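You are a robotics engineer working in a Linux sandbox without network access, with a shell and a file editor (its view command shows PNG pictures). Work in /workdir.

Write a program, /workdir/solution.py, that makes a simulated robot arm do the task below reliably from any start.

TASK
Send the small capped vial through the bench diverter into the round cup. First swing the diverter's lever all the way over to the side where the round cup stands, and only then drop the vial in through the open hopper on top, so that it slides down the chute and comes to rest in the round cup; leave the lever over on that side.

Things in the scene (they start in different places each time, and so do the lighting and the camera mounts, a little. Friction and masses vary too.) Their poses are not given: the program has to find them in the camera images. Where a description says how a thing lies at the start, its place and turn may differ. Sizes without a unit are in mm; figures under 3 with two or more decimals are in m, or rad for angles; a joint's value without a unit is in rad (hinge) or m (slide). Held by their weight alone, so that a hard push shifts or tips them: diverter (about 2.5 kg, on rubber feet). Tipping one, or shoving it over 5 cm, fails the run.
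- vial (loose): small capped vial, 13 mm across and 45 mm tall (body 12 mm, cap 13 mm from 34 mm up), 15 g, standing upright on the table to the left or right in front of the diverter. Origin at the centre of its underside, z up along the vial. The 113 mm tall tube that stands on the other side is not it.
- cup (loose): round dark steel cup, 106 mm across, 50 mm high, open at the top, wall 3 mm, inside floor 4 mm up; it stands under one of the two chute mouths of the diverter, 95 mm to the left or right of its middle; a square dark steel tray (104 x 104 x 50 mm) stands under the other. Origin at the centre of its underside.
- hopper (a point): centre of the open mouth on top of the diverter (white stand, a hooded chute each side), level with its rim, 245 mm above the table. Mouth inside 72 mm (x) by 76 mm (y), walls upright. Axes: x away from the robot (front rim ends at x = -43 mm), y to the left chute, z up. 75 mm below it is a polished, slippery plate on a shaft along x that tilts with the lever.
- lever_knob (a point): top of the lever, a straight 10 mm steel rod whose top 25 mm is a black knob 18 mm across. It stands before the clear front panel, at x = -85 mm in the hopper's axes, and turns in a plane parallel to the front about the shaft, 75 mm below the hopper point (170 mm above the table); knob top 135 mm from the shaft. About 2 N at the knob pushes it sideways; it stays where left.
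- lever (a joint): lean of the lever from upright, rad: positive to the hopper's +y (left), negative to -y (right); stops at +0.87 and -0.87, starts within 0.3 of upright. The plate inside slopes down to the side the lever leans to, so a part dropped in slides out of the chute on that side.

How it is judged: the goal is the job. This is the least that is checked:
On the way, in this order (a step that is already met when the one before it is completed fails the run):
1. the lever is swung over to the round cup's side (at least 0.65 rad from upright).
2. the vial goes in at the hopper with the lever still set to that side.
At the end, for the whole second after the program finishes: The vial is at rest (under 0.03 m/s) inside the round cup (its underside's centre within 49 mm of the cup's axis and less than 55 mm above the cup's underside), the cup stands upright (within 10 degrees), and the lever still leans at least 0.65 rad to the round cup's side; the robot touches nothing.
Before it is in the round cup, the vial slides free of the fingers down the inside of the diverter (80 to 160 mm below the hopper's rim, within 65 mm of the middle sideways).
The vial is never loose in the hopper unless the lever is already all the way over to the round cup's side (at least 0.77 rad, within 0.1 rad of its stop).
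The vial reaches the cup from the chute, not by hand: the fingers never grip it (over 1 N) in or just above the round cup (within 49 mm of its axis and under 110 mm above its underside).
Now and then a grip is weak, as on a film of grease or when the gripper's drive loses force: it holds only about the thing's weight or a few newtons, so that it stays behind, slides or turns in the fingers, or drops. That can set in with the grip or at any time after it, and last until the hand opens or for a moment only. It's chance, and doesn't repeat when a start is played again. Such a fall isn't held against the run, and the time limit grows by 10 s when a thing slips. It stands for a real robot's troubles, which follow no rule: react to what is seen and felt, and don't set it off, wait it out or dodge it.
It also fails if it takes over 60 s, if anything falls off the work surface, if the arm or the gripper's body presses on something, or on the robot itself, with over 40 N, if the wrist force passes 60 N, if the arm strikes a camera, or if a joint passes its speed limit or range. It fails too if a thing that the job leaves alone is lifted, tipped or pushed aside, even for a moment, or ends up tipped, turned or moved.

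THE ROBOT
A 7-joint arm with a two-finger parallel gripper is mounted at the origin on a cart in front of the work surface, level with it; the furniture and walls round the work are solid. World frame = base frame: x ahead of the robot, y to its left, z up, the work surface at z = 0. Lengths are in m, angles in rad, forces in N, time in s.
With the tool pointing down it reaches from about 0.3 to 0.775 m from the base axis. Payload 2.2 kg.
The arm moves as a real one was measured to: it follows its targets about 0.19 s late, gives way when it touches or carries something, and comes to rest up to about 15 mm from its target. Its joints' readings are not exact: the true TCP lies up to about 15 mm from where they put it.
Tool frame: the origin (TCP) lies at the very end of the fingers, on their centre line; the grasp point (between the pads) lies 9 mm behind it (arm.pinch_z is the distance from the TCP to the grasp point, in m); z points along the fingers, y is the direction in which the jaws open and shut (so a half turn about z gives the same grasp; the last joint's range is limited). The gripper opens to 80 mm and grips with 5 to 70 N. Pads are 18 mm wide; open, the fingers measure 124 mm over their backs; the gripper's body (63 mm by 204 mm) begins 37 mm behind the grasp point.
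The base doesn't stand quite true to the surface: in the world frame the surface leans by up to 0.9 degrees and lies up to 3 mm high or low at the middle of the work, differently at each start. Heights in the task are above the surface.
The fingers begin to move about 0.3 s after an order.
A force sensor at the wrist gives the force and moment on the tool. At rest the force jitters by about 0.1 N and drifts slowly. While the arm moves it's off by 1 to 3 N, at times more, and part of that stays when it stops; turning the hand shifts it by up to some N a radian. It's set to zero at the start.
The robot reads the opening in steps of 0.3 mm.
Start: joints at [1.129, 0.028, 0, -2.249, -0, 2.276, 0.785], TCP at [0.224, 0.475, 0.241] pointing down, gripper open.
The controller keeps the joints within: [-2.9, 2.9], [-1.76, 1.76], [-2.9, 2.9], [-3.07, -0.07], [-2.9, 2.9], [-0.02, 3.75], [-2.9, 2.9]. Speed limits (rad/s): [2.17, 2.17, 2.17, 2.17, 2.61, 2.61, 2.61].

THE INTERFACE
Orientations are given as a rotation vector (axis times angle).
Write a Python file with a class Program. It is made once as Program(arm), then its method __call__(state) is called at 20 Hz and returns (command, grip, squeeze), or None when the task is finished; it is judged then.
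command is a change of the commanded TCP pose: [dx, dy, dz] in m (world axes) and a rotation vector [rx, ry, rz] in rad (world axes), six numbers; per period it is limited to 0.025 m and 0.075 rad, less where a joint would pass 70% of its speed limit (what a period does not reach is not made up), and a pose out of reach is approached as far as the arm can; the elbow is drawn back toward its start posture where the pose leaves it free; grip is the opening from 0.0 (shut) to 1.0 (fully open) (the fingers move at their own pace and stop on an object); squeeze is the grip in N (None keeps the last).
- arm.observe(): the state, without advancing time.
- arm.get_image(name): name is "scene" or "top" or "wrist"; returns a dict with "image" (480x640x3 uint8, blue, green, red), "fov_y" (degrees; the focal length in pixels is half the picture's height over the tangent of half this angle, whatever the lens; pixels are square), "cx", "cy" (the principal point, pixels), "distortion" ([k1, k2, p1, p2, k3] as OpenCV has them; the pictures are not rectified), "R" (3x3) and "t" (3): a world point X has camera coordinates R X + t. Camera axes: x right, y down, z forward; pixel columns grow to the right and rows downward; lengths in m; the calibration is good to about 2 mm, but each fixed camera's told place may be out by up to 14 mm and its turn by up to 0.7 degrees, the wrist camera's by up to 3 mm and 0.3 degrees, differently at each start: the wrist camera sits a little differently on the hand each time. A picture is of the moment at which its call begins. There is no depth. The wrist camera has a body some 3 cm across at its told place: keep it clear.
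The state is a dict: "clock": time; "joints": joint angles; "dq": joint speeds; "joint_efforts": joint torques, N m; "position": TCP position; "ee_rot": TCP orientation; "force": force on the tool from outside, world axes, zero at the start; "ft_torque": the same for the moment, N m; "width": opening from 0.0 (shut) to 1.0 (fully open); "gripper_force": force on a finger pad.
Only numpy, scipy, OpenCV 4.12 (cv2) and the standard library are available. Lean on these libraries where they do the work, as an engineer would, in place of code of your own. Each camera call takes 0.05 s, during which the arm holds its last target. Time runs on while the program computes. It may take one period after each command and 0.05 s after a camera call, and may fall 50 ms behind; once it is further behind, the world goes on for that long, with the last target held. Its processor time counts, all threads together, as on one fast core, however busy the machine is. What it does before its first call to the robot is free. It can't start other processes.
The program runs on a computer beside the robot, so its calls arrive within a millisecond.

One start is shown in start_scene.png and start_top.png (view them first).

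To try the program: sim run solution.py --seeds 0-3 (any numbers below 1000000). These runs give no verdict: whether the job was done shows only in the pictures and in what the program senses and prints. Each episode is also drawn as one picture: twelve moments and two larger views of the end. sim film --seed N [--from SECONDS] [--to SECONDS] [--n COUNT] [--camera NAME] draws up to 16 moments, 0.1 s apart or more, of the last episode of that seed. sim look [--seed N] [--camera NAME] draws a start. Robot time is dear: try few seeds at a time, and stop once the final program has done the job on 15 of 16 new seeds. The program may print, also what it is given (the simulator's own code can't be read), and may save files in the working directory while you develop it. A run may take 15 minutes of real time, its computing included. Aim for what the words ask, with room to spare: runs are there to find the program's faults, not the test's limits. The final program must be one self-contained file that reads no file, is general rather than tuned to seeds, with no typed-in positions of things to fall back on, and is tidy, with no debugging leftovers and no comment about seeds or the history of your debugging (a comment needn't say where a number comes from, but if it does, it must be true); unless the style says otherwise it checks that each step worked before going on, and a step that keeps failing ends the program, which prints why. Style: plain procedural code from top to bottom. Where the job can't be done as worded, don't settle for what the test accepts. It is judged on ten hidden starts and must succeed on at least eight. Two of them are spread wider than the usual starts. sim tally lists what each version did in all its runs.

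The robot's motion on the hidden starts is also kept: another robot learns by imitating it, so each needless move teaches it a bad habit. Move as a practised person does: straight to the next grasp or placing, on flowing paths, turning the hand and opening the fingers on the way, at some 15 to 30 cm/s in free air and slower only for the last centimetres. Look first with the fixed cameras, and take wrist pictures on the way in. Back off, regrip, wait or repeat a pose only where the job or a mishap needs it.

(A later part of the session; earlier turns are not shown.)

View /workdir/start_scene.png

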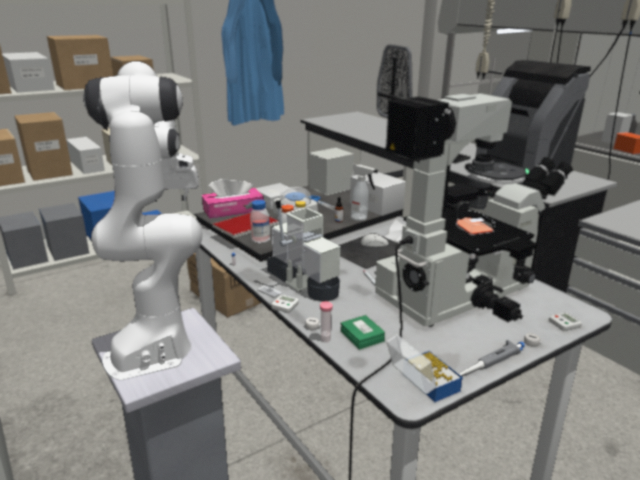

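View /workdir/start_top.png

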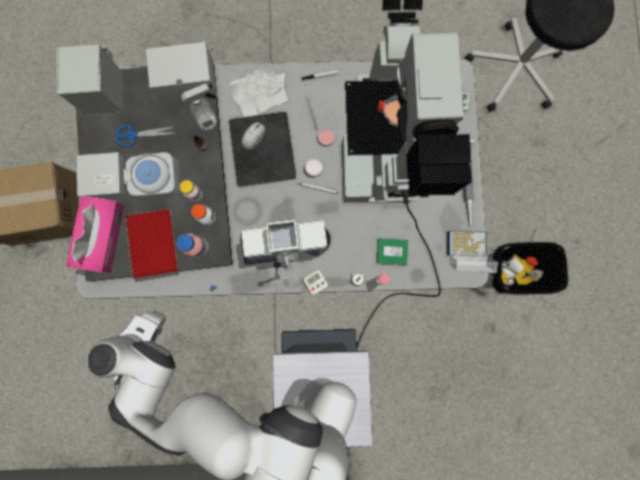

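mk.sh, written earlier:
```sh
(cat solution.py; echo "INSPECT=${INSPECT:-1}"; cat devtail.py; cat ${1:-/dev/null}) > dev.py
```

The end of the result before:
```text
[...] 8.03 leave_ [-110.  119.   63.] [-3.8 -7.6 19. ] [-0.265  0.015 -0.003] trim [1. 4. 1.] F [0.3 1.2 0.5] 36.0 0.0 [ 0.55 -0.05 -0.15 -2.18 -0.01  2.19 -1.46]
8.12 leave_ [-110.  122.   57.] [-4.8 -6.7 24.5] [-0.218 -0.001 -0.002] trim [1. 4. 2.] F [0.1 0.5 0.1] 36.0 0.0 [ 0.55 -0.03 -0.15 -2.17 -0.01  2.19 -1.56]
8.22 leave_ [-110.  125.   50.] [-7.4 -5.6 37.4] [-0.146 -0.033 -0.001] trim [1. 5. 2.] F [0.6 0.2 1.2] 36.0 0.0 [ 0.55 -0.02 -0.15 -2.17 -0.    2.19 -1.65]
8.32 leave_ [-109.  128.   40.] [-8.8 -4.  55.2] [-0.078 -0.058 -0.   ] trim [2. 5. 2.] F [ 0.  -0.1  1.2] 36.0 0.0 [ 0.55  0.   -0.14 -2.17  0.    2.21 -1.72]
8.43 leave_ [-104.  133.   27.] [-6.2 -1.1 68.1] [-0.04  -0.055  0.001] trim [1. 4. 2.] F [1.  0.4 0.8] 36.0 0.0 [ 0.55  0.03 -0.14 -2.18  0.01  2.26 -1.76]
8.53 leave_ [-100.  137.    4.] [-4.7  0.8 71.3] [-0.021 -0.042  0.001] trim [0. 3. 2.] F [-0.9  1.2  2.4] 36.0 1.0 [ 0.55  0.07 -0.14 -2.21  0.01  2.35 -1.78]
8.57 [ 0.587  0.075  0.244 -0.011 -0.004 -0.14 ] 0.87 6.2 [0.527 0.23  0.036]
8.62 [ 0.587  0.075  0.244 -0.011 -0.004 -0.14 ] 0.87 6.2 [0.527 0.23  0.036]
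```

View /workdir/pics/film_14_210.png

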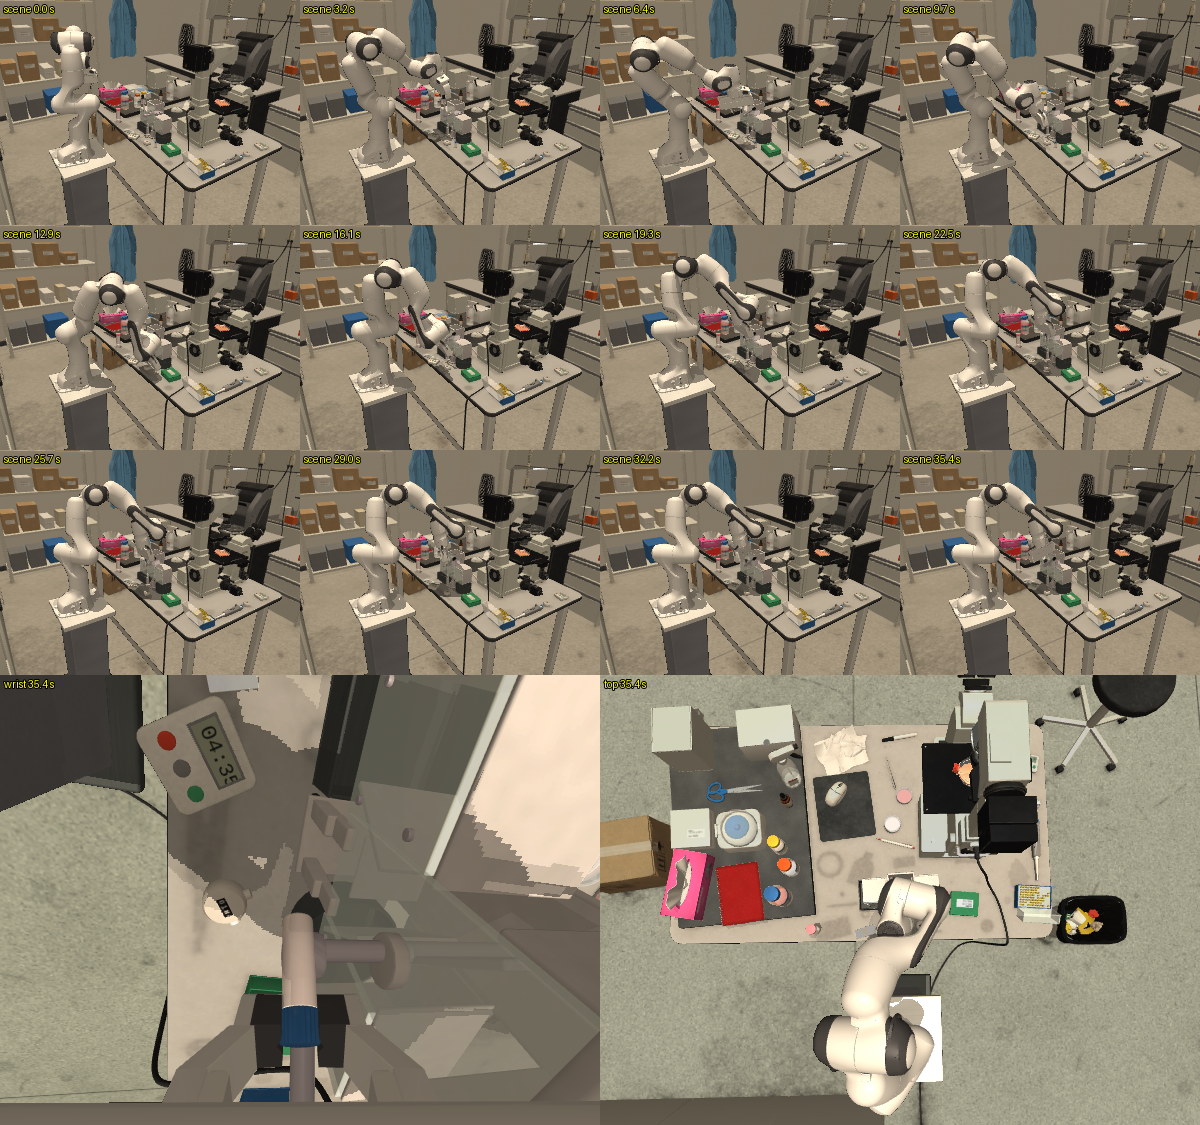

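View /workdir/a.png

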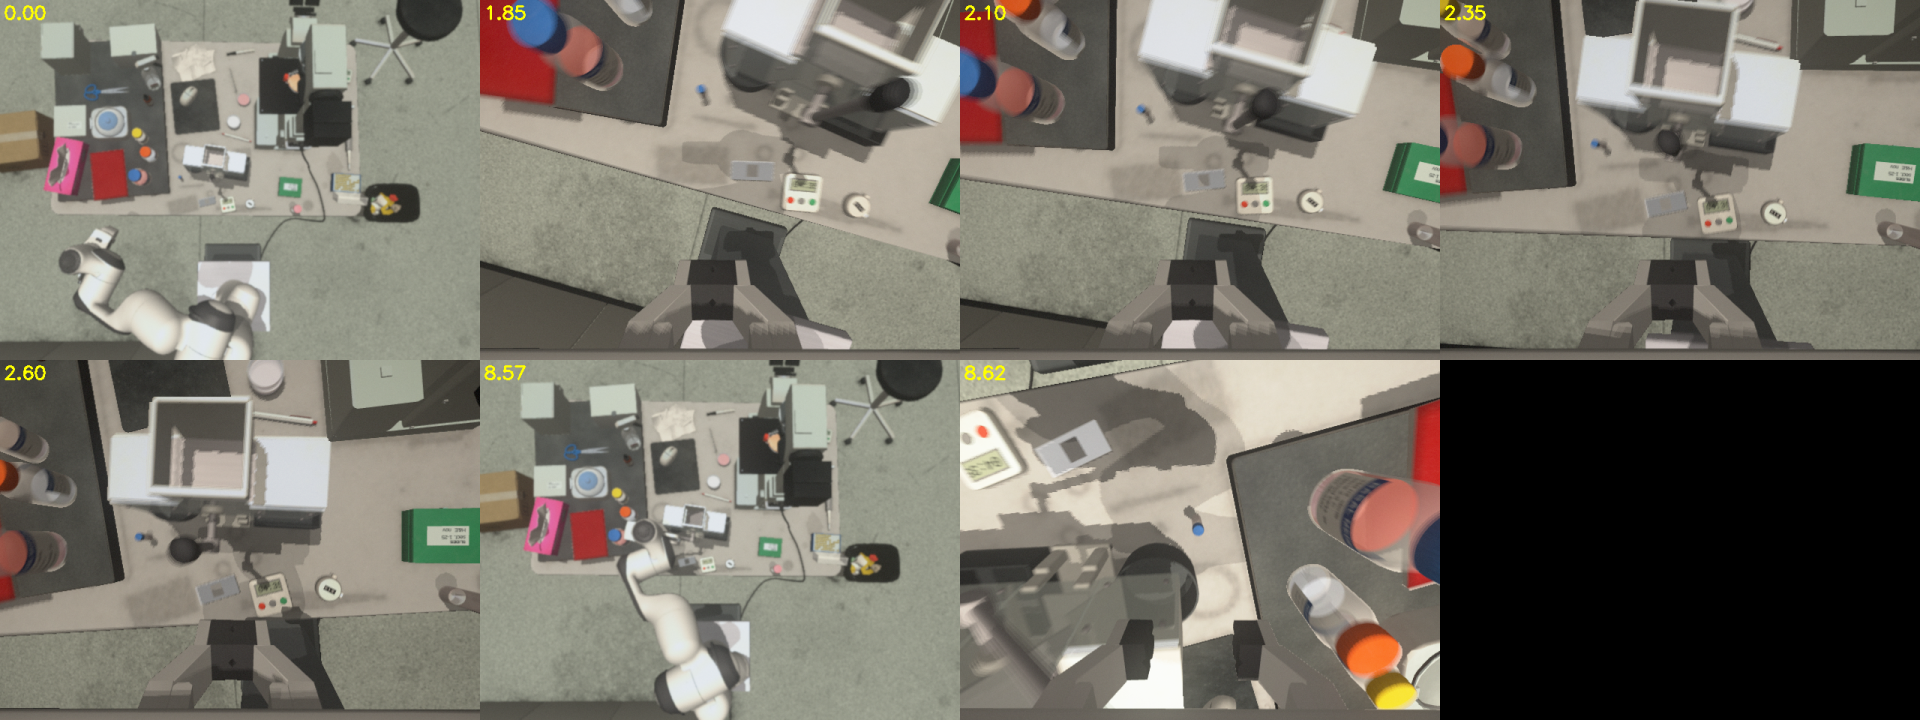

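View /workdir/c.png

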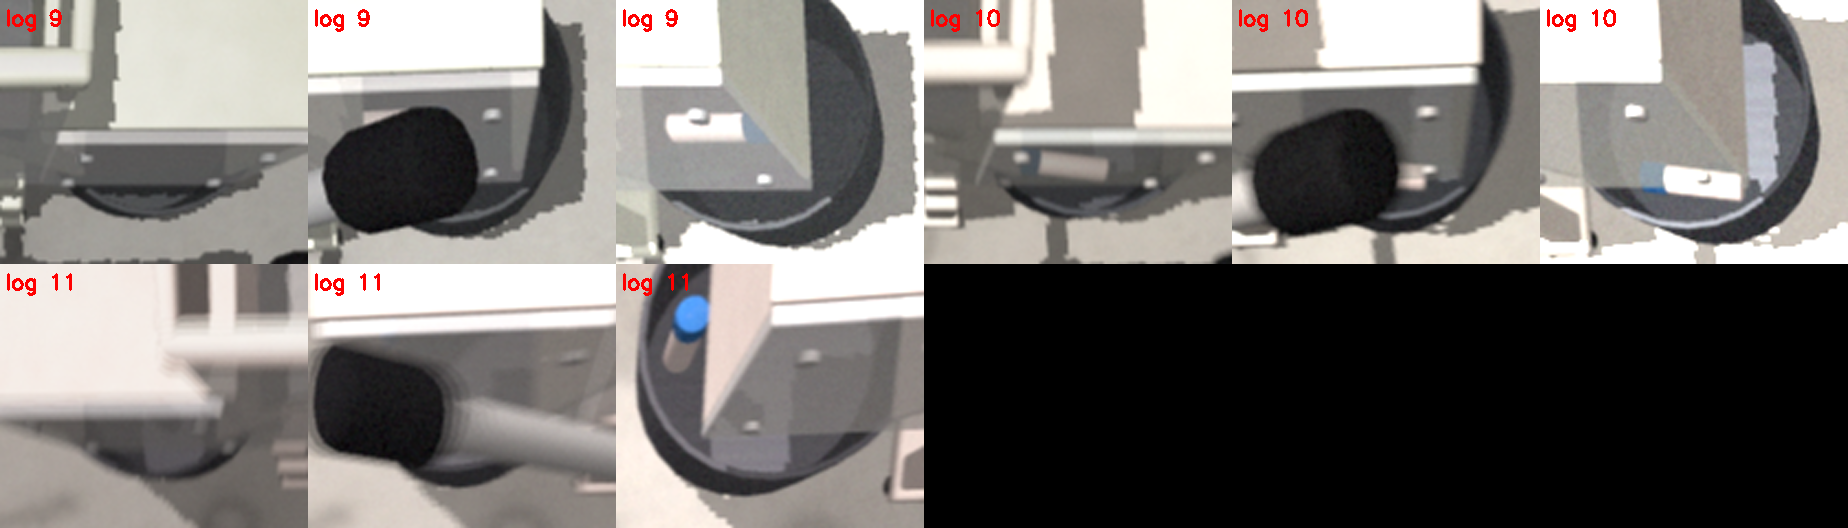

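```bash
cd /workdir && cat -n solution.py | sed -n 1,520p
```

```bash
cd /workdir && cat -n solution.py | sed -n 520,1000p
```

```bash
cd /workdir && cat devtail.py mk.sh fake.py t3.py kin.py t9.py summ.py; sim tally
```

```text
     1	"""Swing the diverter's lever to the round cup's side, then drop the vial into the hopper.
     2	
     3	The top camera gives the layout; wrist pictures taken on the way in correct it. Hand poses are
     4	(x, y, z, heading, tilt, roll); tilt leans the hand back, away from where its camera is.
     5	The diverter's pose is that of the hopper point: (x, y, z, rotation vector).
     6	"""
     7	from itertools import product
     8	from types import SimpleNamespace
     9	
    10	import cv2
    11	import numpy as np
    12	from scipy.interpolate import BSpline
    13	from scipy.ndimage import map_coordinates
    14	from scipy.optimize import least_squares
    15	from scipy.spatial.transform import Rotation
    16	
    17	# The things, in m and rad. Points of the diverter are in the hopper's axes.
    18	RIM_HEIGHT = 0.245
    19	HOOD_TOP = -0.0785
    20	SHAFT = np.array([-0.085, 0.0, -0.075])
    21	LEVER_LENGTH, KNOB_LENGTH, KNOB_RADIUS = 0.135, 0.025, 0.009
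    22	LEVER_STOP, LEVER_OVER = 0.87, 0.8
    23	START_LEAN = 0.38
    24	CUP_OFFSET = 0.095
    25	CAP_RADIUS, CAP_HALF_LENGTH, CAP_HEIGHT = 0.0065, 0.0055, 0.0395
    26	VIAL_LENGTH = 0.045
    27	TUBE_HEIGHT, BOTTLE_HEIGHT = 0.113, 0.195
    28	DIVERTER_BOXES = np.array([
    29	    [(-0.043, -0.045, -0.245), (0.043, 0.045, 0.0)],       # hopper
    30	    [(-0.043, -0.130, -0.245), (0.043, 0.130, HOOD_TOP)],  # hoods
    31	    [(-0.055, -0.150, -0.245), (0.055, 0.150, -0.195)],    # cup and tray
    32	    [(-0.093, -0.012, -0.087), (0.000, 0.012, -0.063)]])   # shaft
    33	
    34	# The robot.
    35	PERIOD = 0.05
    36	PINCH = 0.0088
    37	FINGER_THICKNESS = 0.0145
    38	OPENING = 0.080
    39	JAW_GAP = 0.036
    40	SQUEEZE = 20.0
    41	CRUISE, ACCELERATION, TURN_RATE = 0.28, 0.8, 1.1
    42	FORCE_LIMIT = 10.0
    43	MIN_ROOM = 0.002
    44	TRIES = 4
    45	
    46	UP = np.array([0.0, 0.0, 1.0])
    47	DOWNWARD = Rotation.from_euler("x", np.pi)
    48	EDGE_LOSS = 0.45  # pixels by which the cap's edge is found too far in
    49	RING = np.array([(np.cos(a), np.sin(a)) for a in np.arange(16) * np.pi / 8])
    50	
    51	
    52	class Failure(Exception):
    53	    """A step cannot be done; the message says why."""
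    54	
    55	
    56	# ---------------------------------------------------------------- geometry
    57	
    58	def place(pose, points):
    59	    """World coordinates of points given in the hopper's axes."""
    60	    return np.asarray(points) @ Rotation.from_rotvec(pose[3:]).as_matrix().T + pose[:3]
    61	
    62	
    63	def unplace(pose, points):
    64	    return (points - pose[:3]) @ Rotation.from_rotvec(pose[3:]).as_matrix()
    65	
    66	
    67	def attitude(hand):
    68	    """Orientation of one hand pose, or of each of several."""
    69	    x, y, _, heading, tilt, roll = hand.T
    70	    bearing = np.arctan2(y, x)
    71	    lean = Rotation.from_euler("XYZ", np.stack([roll, -tilt, heading - bearing], -1))
    72	    return Rotation.from_rotvec(np.multiply.outer(bearing, UP)) * lean * DOWNWARD
    73	
    74	
    75	def hand_pose(state):
    76	    bearing = np.arctan2(state["position"][1], state["position"][0])
    77	    lean = Rotation.from_rotvec(-bearing * UP) * Rotation.from_rotvec(state["ee_rot"]) * DOWNWARD
    78	    roll, pitch, spin = lean.as_euler("XYZ")
    79	    return np.r_[state["position"], bearing + (spin + 2.3) % (2 * np.pi) - 2.3, -pitch, roll]
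    80	
    81	
    82	def backed_off(hand, distance):
    83	    """Hand poses drawn back along the fingers."""
    84	    return hand - attitude(hand).apply([0, 0, distance]) @ np.eye(3, 6)
    85	
    86	
    87	def turned_round(hand):
    88	    return hand[3] > np.pi / 2
    89	
    90	
    91	def cylinder(radius, low, high):
    92	    return np.array([(*(radius * d), z) for z in (low, high) for d in RING])
    93	
    94	
    95	def box(low, high):
    96	    return np.array(list(product(*zip(low, high))))
    97	
    98	
    99	def white_edges():
   100	    """Points on the edges of the rim and hoods, ten to an edge, with normals toward the white."""
   101	    edges = [((x, -0.034, 0), (x, 0.034, 0), (n, 0, 0))
   102	             for x, n in ((-0.043, 1), (-0.036, -1), (0.036, 1), (0.041, -1))]
   103	    for s in (1, -1):
   104	        edges += [((-0.031, s * 0.0386, 0), (0.031, s * 0.0386, 0), (0, s, 0)),
   105	                  ((-0.032, s * 0.128, HOOD_TOP), (0.035, s * 0.128, HOOD_TOP), (0, -s, 0)),
   106	                  ((-0.041, s * 0.055, HOOD_TOP), (-0.041, s * 0.122, HOOD_TOP), (1, 0, 0)),
   107	                  ((0.0415, s * 0.055, HOOD_TOP), (0.0415, s * 0.122, HOOD_TOP), (-1, 0, 0))]
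   108	    points = np.array([np.linspace(a, b, 10) for a, b, _ in edges])
   109	    return points, np.array([n for _, _, n in edges], float)
   110	
   111	
   112	EDGE_POINTS, EDGE_NORMALS = white_edges()
   113	
   114	
   115	# ---------------------------------------------------------------- pictures
   116	
   117	def look(robot, camera):
   118	    shot = robot.arm.get_image(camera)
   119	    focal = shot["image"].shape[0] / 2 / np.tan(np.radians(shot["fov_y"]) / 2)
   120	    R, t = np.array(shot["R"]), np.array(shot["t"])
   121	    colour = cv2.GaussianBlur(shot["image"].astype(np.float32), (0, 0), 0.7)
   122	    grey = cv2.cvtColor(colour, cv2.COLOR_BGR2GRAY)
   123	    blue, red = colour[..., 0], colour[..., 2]
   124	    return SimpleNamespace(
   125	        image=shot["image"], colour=colour, grey=grey, tone=np.log(grey + 10), blue=(blue - red) / (blue + red + 20),
   126	        R=R, t=t, eye=-R.T @ t, focal=focal, lens=np.array(shot["distortion"], float),
   127	        K=np.array([[focal, 0, shot["cx"]], [0, focal, shot["cy"]], [0, 0, 1]]))
   128	
   129	
   130	def project(pic, points):
   131	    """Pixels of world points; of the lens's distortion only the first term matters."""
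   132	    seen = points @ pic.R.T + pic.t
   133	    flat = seen[..., :2] / np.maximum(seen[..., 2:], 1e-3)
   134	    radial = 1 + pic.lens[0] * np.minimum((flat * flat).sum(-1, keepdims=True), 2.0)
   135	    return flat * radial * pic.focal + pic.K[:2, 2]
   136	
   137	
   138	def unproject(pic, pixel, height):
   139	    """The point at a given height that a pixel shows."""
   140	    flat = cv2.undistortPoints(np.array([[pixel]], float), pic.K, pic.lens)[0, 0]
   141	    ray = pic.R.T @ np.r_[flat, 1]
   142	    return pic.eye + ray * (height - pic.eye[2]) / ray[2]
   143	
   144	
   145	def sample(layer, pixels):
   146	    return map_coordinates(layer, [pixels[..., 1], pixels[..., 0]], order=1, cval=np.nan)
   147	
   148	
   149	def silhouette(pic, points):
   150	    mask = np.zeros(pic.grey.shape, np.uint8)
   151	    hull = cv2.convexHull(np.rint(project(pic, points) * 16).astype(np.int32))
   152	    return cv2.fillConvexPoly(mask, hull, 1, shift=4) > 0
   153	
   154	
   155	def search_diverter(pic, centre, reach, yaws):
   156	    """The pose, on a coarse grid round centre, at which the white edges match best."""
   157	    step = 0.003
   158	    n, margin = int(reach / step), int(0.145 / step)
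   159	    size = 2 * n + 1
   160	    axis = np.arange(-n - margin, n + margin + 1) * step
   161	    slopes = {}
   162	    for z in (0.0, HOOD_TOP):
   163	        grid = np.stack(np.meshgrid(axis, axis, [z], indexing="ij"), -1)[:, :, 0] + centre
   164	        plan = cv2.GaussianBlur(sample(pic.tone, project(pic, grid)), (5, 5), 0.9)
   165	        slopes[z] = np.nan_to_num(np.gradient(plan))
   166	    scores = np.zeros((len(yaws), size, size), np.float32)
   167	    for score, yaw in zip(scores, yaws):
   168	        turn = Rotation.from_rotvec(yaw * UP)
   169	        for points, (nx, ny, _) in zip(EDGE_POINTS, turn.apply(EDGE_NORMALS).tolist()):
   170	            gx, gy = slopes[points[0, 2]]
   171	            rise = np.tanh((gx * nx + gy * ny) / 0.06)
   172	            for i, j in np.rint(turn.apply(points)[:, :2] / step).astype(int) + margin:
   173	                score += rise[i:i + size, j:j + size]
   174	    k, i, j = np.unravel_index(scores.argmax(), scores.shape)
   175	    return np.r_[centre + [(i - n) * step, (j - n) * step, 0], yaws[k] * UP], scores.max()
   176	
   177	
   178	def fit_diverter(pic, pose, prior, slack):
   179	    """Refine a pose on the white edges. Also gives the share of the edge points that fit."""
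   180	    points, inward = EDGE_POINTS.reshape(-1, 3), np.repeat(EDGE_NORMALS, 10, axis=0)
   181	    scale = pic.focal / np.linalg.norm(pic.eye - pose[:3])
   182	    for span in np.maximum(np.array([0.006, 0.0035, 0.002]) * scale, 2.5):
   183	        pixels = project(pic, place(pose, points))
   184	        along = project(pic, place(pose, points + 1e-3 * np.cross(inward, UP))) - pixels
   185	        across = along[:, ::-1] * [-1, 1] / np.linalg.norm(along, axis=1, keepdims=True)
   186	        across *= np.sign(((project(pic, place(pose, points + 1e-3 * inward)) - pixels) * across)
   187	                          .sum(1, keepdims=True))
   188	        lines = pixels[:, None] + np.arange(-span, span + 0.1, 0.25)[:, None] * across[:, None]
   189	        light, dark = (sample(pic.grey, lines + d * scale * across[:, None]) for d in (0.0012, -0.0012))
   190	        rise = np.nan_to_num((light - dark) / (light + 10).mean(1, keepdims=True))
   191	        peak = rise.argmax(1)
   192	        good = (rise.max(1) > 0.04) & (peak > 0) & (peak < rise.shape[1] - 1)
   193	        found = lines[good, peak[good]]
   194	
   195	        def misfit(p):
   196	            off = ((project(pic, place(p, points[good])) - found) * across[good]).sum(1)
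   197	            return np.r_[off, (p - prior) / slack]
   198	
   199	        fit = least_squares(misfit, pose, loss="soft_l1", f_scale=0.6, x_scale=0.01, max_nfev=6)
   200	        pose = fit.x
   201	    return pose, (abs(fit.fun[:-6]) < max(1.2, 0.001 * scale)).sum() / len(points)
   202	
   203	
   204	def measure_lean(pic, pose, limit):
   205	    """The lean at which the knob's outline holds the blackest patch, and how clear that is."""
   206	    leans = np.arange(-limit, limit, 0.01)
   207	    turns = Rotation.from_rotvec(np.outer(leans, [1, 0, 0])).as_matrix()
   208	    gap = max(0.002, 1.6 * np.linalg.norm(pic.eye - pose[:3]) / pic.focal)
   209	    tones = []
   210	    for grow in (-gap, gap):
   211	        knob = cylinder(KNOB_RADIUS + grow, LEVER_LENGTH - KNOB_LENGTH - grow, LEVER_LENGTH + grow)
   212	        pixels = project(pic, place(pose, knob @ turns + SHAFT))
   213	        outline = np.take_along_axis(pixels, (pixels @ RING.T).argmax(1)[..., None], 1)
   214	        tones.append(sample(pic.tone, outline))
   215	    inside, outside = tones
   216	    light = np.percentile(pic.tone[::8, ::8], 70)
   217	    score = np.nan_to_num(np.minimum(outside - inside, 1.0) + 0.7 * (light - inside)).mean(1)
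   218	    return leans[score.argmax()], score.max()
   219	
   220	
   221	def cup_evidence(pic, pose):
   222	    """Positive if the round cup is on the left: only the square tray has dark front corners."""
   223	    hoods = silhouette(pic, place(pose, box((-0.043, -0.13, -0.19), (0.043, 0.13, HOOD_TOP))))
   224	    tones = []
   225	    for side in (1, -1):
   226	        foot = [0, side * CUP_OFFSET, -RIM_HEIGHT]
   227	        tray = silhouette(pic, place(pose, box((-0.051, -0.051, 0), (0, 0.051, 0.05)) + foot))
   228	        cup = silhouette(pic, place(pose, cylinder(0.055, 0, 0.05) + foot))
   229	        corners = pic.tone[tray & ~cup & ~hoods]
   230	        if corners.size < 10:
   231	            return 0.0
   232	        tones.append(np.median(corners))
   233	    return float(tones[0] - tones[1])
   234	
   235	
   236	def spot_cap(pic, pose, height):
   237	    """The clearest blue spot of the cap's size on the bench round the diverter, or None."""
   238	    x, y = np.meshgrid(np.arange(-0.33, 0.12, 0.002), np.arange(-0.56, 0.56, 0.002), indexing="ij")
   239	    grid = place(pose, np.stack([x, y, np.full_like(x, height - RIM_HEIGHT)], -1))
   240	    plan = cv2.GaussianBlur(np.nan_to_num(sample(pic.blue, project(pic, grid))), (0, 0), 1.6)
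   241	    ring = cv2.circle(np.zeros((21, 21), np.uint8), (10, 10), 10, 1, 1)
   242	    spots = plan - cv2.dilate(plan, ring)
   243	    best = np.unravel_index(spots.argmax(), spots.shape)
   244	    return grid[best] if spots[best] > 0.08 else None
   245	
   246	
   247	def blue_patches(pic):
   248	    """Centre, area and mask of each blue patch that lies wholly in the picture."""
   249	    _, labels, stats, centres = cv2.connectedComponentsWithStats((pic.blue > 0.17).astype(np.uint8))
   250	    return [(centres[k], area, labels == k) for k, (x, y, w, h, area) in enumerate(stats)
   251	            if 40 < area < 5000 and x > 6 and y > 6 and x + w < labels.shape[1] - 6 and y + h < labels.shape[0] - 6]
   252	
   253	
   254	def patch_outline(pic, mask):
   255	    """A patch's extent in each direction of RING, taken where its blue has faded by half."""
   256	    x, y, w, h = cv2.boundingRect(mask.astype(np.uint8))
   257	    window, zoom = np.s_[y - 6:y + h + 6, x - 6:x + w + 6], 4
   258	    blue, _, red = cv2.split(pic.image[window].astype(np.float32))
   259	    core = mask[window].astype(np.uint8)
   260	    near = cv2.dilate(core, np.ones((5, 5)))
   261	    chroma = blue - red * np.median(((blue + 1) / (red + 1))[near == 0])
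   262	    inner = cv2.erode(core, np.ones((3, 3))).astype(np.float32)
   263	    full = cv2.GaussianBlur(chroma * inner, (0, 0), 1.0) / (cv2.GaussianBlur(inner, (0, 0), 1.0) + 1e-9)
   264	    share = np.maximum(near * chroma / np.maximum(full, 8), inner)
   265	    rows, columns = np.nonzero(cv2.resize(share, None, fx=zoom, fy=zoom) > 0.5)
   266	    pixels = (np.c_[columns, rows] + 0.5) / zoom - 0.5 + [x - 6, y - 6]
   267	    return (pixels @ RING.T).max(0, initial=-1e6) + EDGE_LOSS
   268	
   269	
   270	def cap_outline(pic, guess, reach):
   271	    """Outline of the cap-sized blue patch nearest a guess, or None if none is within reach."""
   272	    scale = pic.focal / np.linalg.norm(guess - pic.eye)
   273	    patches = [(np.linalg.norm(centre - project(pic, guess)) / scale, mask) for centre, area, mask in blue_patches(pic)
   274	               if 0.4 < area / (np.pi * (CAP_RADIUS * scale) ** 2) < 4]
   275	    distance, mask = min(patches, key=lambda patch: patch[0], default=(np.inf, None))
   276	    return patch_outline(pic, mask) if distance < reach else None
   277	
   278	
   279	def outline_centre(outline):
   280	    return outline @ RING * 2 / len(RING)
   281	
   282	
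   283	def fit_cap(pic, outline, axis, height, slack):
   284	    """Centre of a cap with the given axis, near the given height, and its misfit in pixels.
   285	
   286	    The cap's length is left a little free, because the body hides some of it.
   287	    """
   288	    turn = Rotation.align_vectors([axis], [UP])[0].as_matrix()
   289	    cap = cylinder(CAP_RADIUS, -CAP_HALF_LENGTH, CAP_HALF_LENGTH)
   290	
   291	    def misfit(p):
   292	        extent = (project(pic, cap * [1, 1, p[3]] @ turn.T + p[:3]) @ RING.T).max(0)
   293	        return np.r_[extent - outline, (p[2] - height) / slack, (p[3] - 1) / 0.25]
   294	
   295	    guess = np.r_[unproject(pic, outline_centre(outline), height), 1]
   296	    fit = least_squares(misfit, guess, x_scale=[0.01, 0.01, 0.01, 1], max_nfev=6)
   297	    return fit.x[:3], np.sqrt(np.mean(fit.fun[:-2] ** 2))
   298	
   299	
   300	def body_contrast(pic, cap, axis):
   301	    """How clearly the vial's body shows along an axis that points from its foot to its cap."""
   302	    spine = cap - np.outer(np.linspace(0.009, 0.036, 12), axis)
   303	    across = np.cross(axis, cap - pic.eye)
   304	    across /= np.linalg.norm(across)
   305	    steps = [sample(pic.tone, project(pic, spine + side * 0.0045 * across))
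   306	             - sample(pic.tone, project(pic, spine + side * 0.0075 * across)) for side in (1, -1)]
   307	    return np.minimum(abs(np.nan_to_num(steps)), 0.25).mean()
   308	
   309	
   310	def vial_posture(pic, outline, height):
   311	    """Cap centre and axis of a vial that may be standing or lying."""
   312	    standing, standing_misfit = fit_cap(pic, outline, UP, height, 0.05)
   313	    axes = [np.array([np.cos(a), np.sin(a), 0]) for a in np.arange(18) * np.pi / 18]
   314	    fits = [fit_cap(pic, outline, axis, height, 0.05) for axis in axes]
   315	    if standing_misfit < min(misfit for _, misfit in fits):
   316	        return standing, UP
   317	    options = [(misfit - 8 * body_contrast(pic, cap, way * axis), cap, way * axis)
   318	               for axis, (cap, misfit) in zip(axes, fits) for way in (1, -1)]
   319	    return min(options, key=lambda option: option[0])[1:]
   320	
   321	
   322	def find_glassware(pic):
   323	    """Bottles and tubes, known by their round coloured caps, as (x, y, height, radius)."""
   324	    green, red = pic.colour[..., 1], pic.colour[..., 2]
   325	    pink = (red - green) / (red + green + 20)
   326	    kinds = ((pic.blue > 0.25, BOTTLE_HEIGHT, 0.038), (pink - np.median(pink) > 0.085, TUBE_HEIGHT, 0.02))
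   327	    columns = []
   328	    for mask, height, radius in kinds:
   329	        for contour in cv2.findContours(mask.astype(np.uint8), cv2.RETR_EXTERNAL, cv2.CHAIN_APPROX_NONE)[0]:
   330	            centre, size = cv2.minEnclosingCircle(contour)
   331	            if 4 < size < 12 and cv2.contourArea(contour) > 0.55 * np.pi * size ** 2:
   332	                columns.append((*unproject(pic, centre, height), radius))
   333	    return columns
   334	
   335	
   336	def survey(robot):
   337	    """The layout as the top camera shows it."""
   338	    pic = look(robot, "top")
   339	    reachable = np.array([0.55, 0.0, RIM_HEIGHT])
   340	    pose, _ = search_diverter(pic, reachable, 0.24, np.arange(-0.55, 0.56, 0.05))
   341	    pose, share = fit_diverter(pic, pose, pose, [0.1, 0.1, 0.001, 0.001, 0.001, 1])
   342	    if share < 0.4:
   343	        raise Failure("the diverter is not to be seen")
   344	    cap = spot_cap(pic, pose, CAP_HEIGHT)
   345	    if cap is None:
   346	        raise Failure("the vial is not to be seen")
   347	    return SimpleNamespace(
   348	        diverter=pose, lean=measure_lean(pic, pose, START_LEAN)[0], lean_limit=START_LEAN, cup=cup_evidence(pic, pose),
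   349	        cap=cap, vial_axis=UP, on_bench=True, glassware=find_glassware(pic), closely_seen=False)
   350	
   351	
   352	def update_diverter(scene, pic):
   353	    """Correct the diverter's pose, and with it the other things, from a wrist picture.
   354	
   355	    False if the picture shows too little of it.
   356	    """
   357	    old = scene.diverter
   358	    reach, rises = (0.018, (0,)) if scene.closely_seen else (0.045, (-0.006, 0.006))
   359	    pose, _ = max((search_diverter(pic, old[:3] + rise * UP, reach, old[5] + np.array([-0.035, 0, 0.035]))
   360	                   for rise in rises), key=lambda found: found[1])
   361	    pose, share = fit_diverter(pic, pose, old, [0.02, 0.02, 0.005, 0.008, 0.008, 0.05])
   362	    if share < 0.4:
   363	        return False
   364	    scene.cap = place(pose, unplace(old, scene.cap))
   365	    scene.glassware = [(*place(pose, unplace(old, np.array(column[:3])))[:2], *column[2:]) for column in scene.glassware]
   366	    scene.diverter, scene.closely_seen = pose, True
   367	    return True
   368	
   369	
   370	def resting_height(scene, point, axis):
   371	    """Height of the cap's centre when the vial stands or lies on the bench under a point."""
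   372	    x, y, _ = unplace(scene.diverter, point)
   373	    return place(scene.diverter, [x, y, (CAP_HEIGHT if axis[2] else CAP_RADIUS) - RIM_HEIGHT])[2]
   374	
   375	
   376	# ---------------------------------------------------------------- planning
   377	
   378	def hand_points():
   379	    """Points on the gripper's body, the wrist and the camera, in the tool's axes."""
   380	    body = product((-0.0315, 0.0315), np.linspace(-0.102, 0.102, 9), (-0.046, -0.078, -0.11))
   381	    ends = product((0.0,), (-0.102, 0.102), (-0.046, -0.078, -0.11))
   382	    boss = product((-0.025, 0.025), (0.06, 0.09), (-0.135, -0.16))
   383	    wrist = [(*(0.05 * d), z) for d in RING[::2] for z in np.arange(-0.31, -0.12, 0.03)]
   384	    camera = box((0.0585, -0.014, -0.107), (0.0905, 0.018, -0.075))
   385	    return np.vstack([list(body), list(ends), list(boss), wrist, camera])
   386	
   387	
   388	HAND_POINTS = hand_points()
   389	FINGER_POINTS = np.array(list(product((-0.009, 0.009), (-0.032, -0.016, 0, 0.016, 0.032), (0, -0.022))))
   390	
   391	
   392	def hub_points(hands):
   393	    """Points on the arm's last link but two, which lies behind the wrist and bulges to its left."""
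   394	    hub = np.array([(0.052 * c - 0.088, y, 0.052 * s + 0.219) for c, s in RING[::2] for y in np.linspace(-0.056, 0.13, 8)])
   395	    hub = np.vstack([hub, Rotation.from_rotvec(-0.22 * UP).apply(hub[hub[:, 1] > 0.03])])  # it swings with the elbow
   396	    angles = np.c_[np.arctan2(hands[:, 1], hands[:, 0]), -hands[:, 4]]
   397	    return hub @ Rotation.from_euler("ZY", angles).as_matrix().transpose(0, 2, 1) + hands[:, None, :3]
   398	
   399	
   400	def clearance(scene, hands, hanging=0.0):
   401	    """For each hand pose, the gap between the hand (with what hangs from it) and the things."""
   402	    tips = np.vstack([FINGER_POINTS, attitude(hands[0]).inv().apply(-hanging * UP)])
   403	    points = np.vstack([HAND_POINTS, tips]) @ attitude(hands).as_matrix().transpose(0, 2, 1) + hands[:, None, :3]
   404	    points = np.concatenate([points, hub_points(hands)], axis=1)
   405	    local = unplace(scene.diverter, points)
   406	    gaps = []
   407	    for low, high in DIVERTER_BOXES:
   408	        beyond = np.maximum(low - local, local - high)
   409	        gaps.append(np.linalg.norm(np.maximum(beyond, 0), axis=-1) + np.minimum(beyond.max(-1), 0))
   410	    rod = np.array([0, np.sin(scene.lean), np.cos(scene.lean)])
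   411	    nearest = SHAFT + np.clip((local - SHAFT) @ rod, 0, LEVER_LENGTH - 0.004)[..., None] * rod
   412	    gaps.append(np.linalg.norm(local - nearest, axis=-1) - KNOB_RADIUS)
   413	    for x, y, height, radius in scene.glassware:
   414	        if np.hypot(x - hands[:, 0], y - hands[:, 1]).min() < 0.22:
   415	            beside = np.hypot(points[..., 0] - x, points[..., 1] - y) - radius
   416	            gaps.append(np.maximum(beside, points[..., 2] - height))
   417	    over_clutter = local[:, :len(HAND_POINTS), 2].min(1) + RIM_HEIGHT - 0.025
   418	    return np.minimum(np.min(gaps, axis=(0, 2)), over_clutter)
   419	
   420	
   421	def excess(amount, scale):
   422	    return (np.maximum(amount, 0) / scale) ** 2
   423	
   424	
   425	def arm_posture(hands):
   426	    """Distance from shoulder to wrist, and the sixth joint's angle, for the arm kept in one plane."""
   427	    upper_arm, forearm, shoulder_height = 0.3266, 0.3928, 0.333
   428	    tilt = hands[:, 4]
   429	    out = np.hypot(hands[:, 0], hands[:, 1]) - 0.219 * np.sin(tilt) - 0.088 * np.cos(tilt)
   430	    down = shoulder_height - hands[:, 2] - 0.219 * np.cos(tilt) + 0.088 * np.sin(tilt)
   431	    span = np.hypot(out, down)
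   432	    at_wrist = np.arccos(np.clip((forearm ** 2 + span ** 2 - upper_arm ** 2) / (2 * forearm * span), -1, 1))
   433	    return span, np.pi / 2 + 0.212 + np.arctan2(down, out) + at_wrist + tilt
   434	
   435	
   436	def strain(hands):
   437	    """A cost that grows as the wrist straightens, or it or the elbow nears the end of its range."""
   438	    span, wrist = arm_posture(hands)
   439	    straight = np.clip((wrist - 2.9) / 0.2, 0, 1)
   440	    return straight + excess(0.235 - span, 0.01) + excess(wrist - 3.5, 0.07) + excess(wrist - 3.68, 0.005)
   441	
   442	
   443	def awkwardness(scene, hands, hanging=0.0):
   444	    room = clearance(scene, hands, hanging)
   445	    return excess(0.03 - room, 0.007) + excess(0.008 - room, 0.001) + strain(hands)
   446	
   447	
   448	def control_points(rows):
   449	    """A route from rows of (hand pose, speed limit)."""
   450	    return np.array([(*hand, speed) for hand, speed in rows])
   451	
   452	
   453	def spline_weights(count, at):
   454	    """Weights of a route's control points at parameters from 0 to 1."""
   455	    knots = np.r_[0, 0, np.linspace(0, 1, count - 1), 1, 1]
   456	    return BSpline.design_matrix(np.atleast_1d(at), knots, 2).toarray()
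   457	
   458	
   459	def best_route(scene, route, options, hanging=0.0):
   460	    """Of a family of routes, the option that is shortest while leaving room."""
   461	    def cost(option):
   462	        points = route(*option)
   463	        hands = (spline_weights(len(points), np.linspace(0, 1, 28)) @ points)[:, :6]
   464	        steps = np.linalg.norm(np.diff(hands[:, :3], axis=0), axis=1)
   465	        twisting = abs(np.diff(hands[:, 3])) @ np.clip(arm_posture(hands)[1][1:] - 2.5, 0, 1)
   466	        under_way = np.linalg.norm(hands[:, None, :3] - hands[[0, -1], :3], axis=-1).min(1) > 0.045
   467	        return steps @ (1 + awkwardness(scene, hands, hanging) * under_way)[1:] + twisting
   468	
   469	    option = min(options, key=cost)
   470	    return lambda: route(*option)
   471	
   472	
   473	def grasp_pose(scene, heading, tilt):
   474	    """Pads on the cap and shoulder of a standing vial; fingertips just off the bench for a lying one."""
   475	    hand = np.stack(np.broadcast_arrays(*scene.cap, heading, tilt, 0.0), -1)
   476	    if scene.vial_axis[2]:
   477	        hand[..., 2] -= 0.003
   478	        return backed_off(hand, -PINCH)
   479	    hand[..., :3] -= 0.01 * scene.vial_axis
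   480	    hand[..., 2] -= CAP_RADIUS - 0.002 - 0.009 * np.sin(tilt)
   481	    return hand
   482	
   483	
   484	def choose_grasp(scene, current):
   485	    """Heading and tilt that leave room round the vial with little turning, and that room.
   486	
   487	    Close to the diverter this can mean a half turn, which puts the camera behind the hand.
   488	    """
   489	    if scene.vial_axis[2]:
   490	        along, skews, skew_cost = 0.0, np.arange(-1.5, 1.51, 0.15), 0.0
   491	    else:
   492	        along, skews, skew_cost = np.arctan2(*scene.vial_axis[1::-1]), np.arange(-0.6, 0.61, 0.2), 25.0
   493	    bearing = np.arctan2(scene.cap[1], scene.cap[0])
   494	    headings = [(along + half_turns * np.pi + skew, skew) for half_turns in (-1, 0, 1, 2) for skew in skews]
   495	    options = np.array([(heading, tilt, skew) for heading, skew in headings
   496	                        if -1.9 < heading - bearing < 3.5 for tilt in np.arange(0, 0.61, 0.06)])
   497	    goals = grasp_pose(scene, options[:, 0], options[:, 1])
   498	    jaw_slope = attitude(goals).apply([0, 1, 0])[:, 2]
   499	    turning = np.minimum((options[:, :2] - current[3:5]) ** 2 @ [1.5, 3.0], 7.0)
   500	    cost = (jaw_slope / 0.12) ** 2 + turning + skew_cost * options[:, 2] ** 2 + awkwardness(scene, goals) / 2
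   501	    shortlist = np.argsort(cost)[:60]
   502	    way_in = np.array([backed_off(goals[shortlist], distance) for distance in (0.05, 0.11)])
   503	    cost = cost[shortlist] + sum(awkwardness(scene, hands) for hands in way_in) / 4
   504	    best = shortlist[cost.argmin()]
   505	    return options[best, :2], clearance(scene, np.vstack([goals[best], way_in[0, cost.argmin()]])).min()
   506	
   507	
   508	# ---------------------------------------------------------------- moving
   509	
   510	def step_response(age):
   511	    """The share of a step in its target that the arm has made after some time."""
   512	    rate, damping, delay = 9.1, 0.64, 0.1
   513	    phase, swing = rate * np.maximum(age - delay, 0), np.sqrt(1 - damping ** 2)
   514	    return 1 - np.exp(-damping * phase) * (np.cos(swing * phase) + damping / swing * np.sin(swing * phase))
   515	
   516	
   517	def drive(robot, target):
   518	    """Send one period's command toward a hand pose, making up for the arm's standing error."""
   519	    now = robot.state["clock"]
   520	    to_come = sum((1 - step_response(now - when)) * step for when, step in robot.steps)
```

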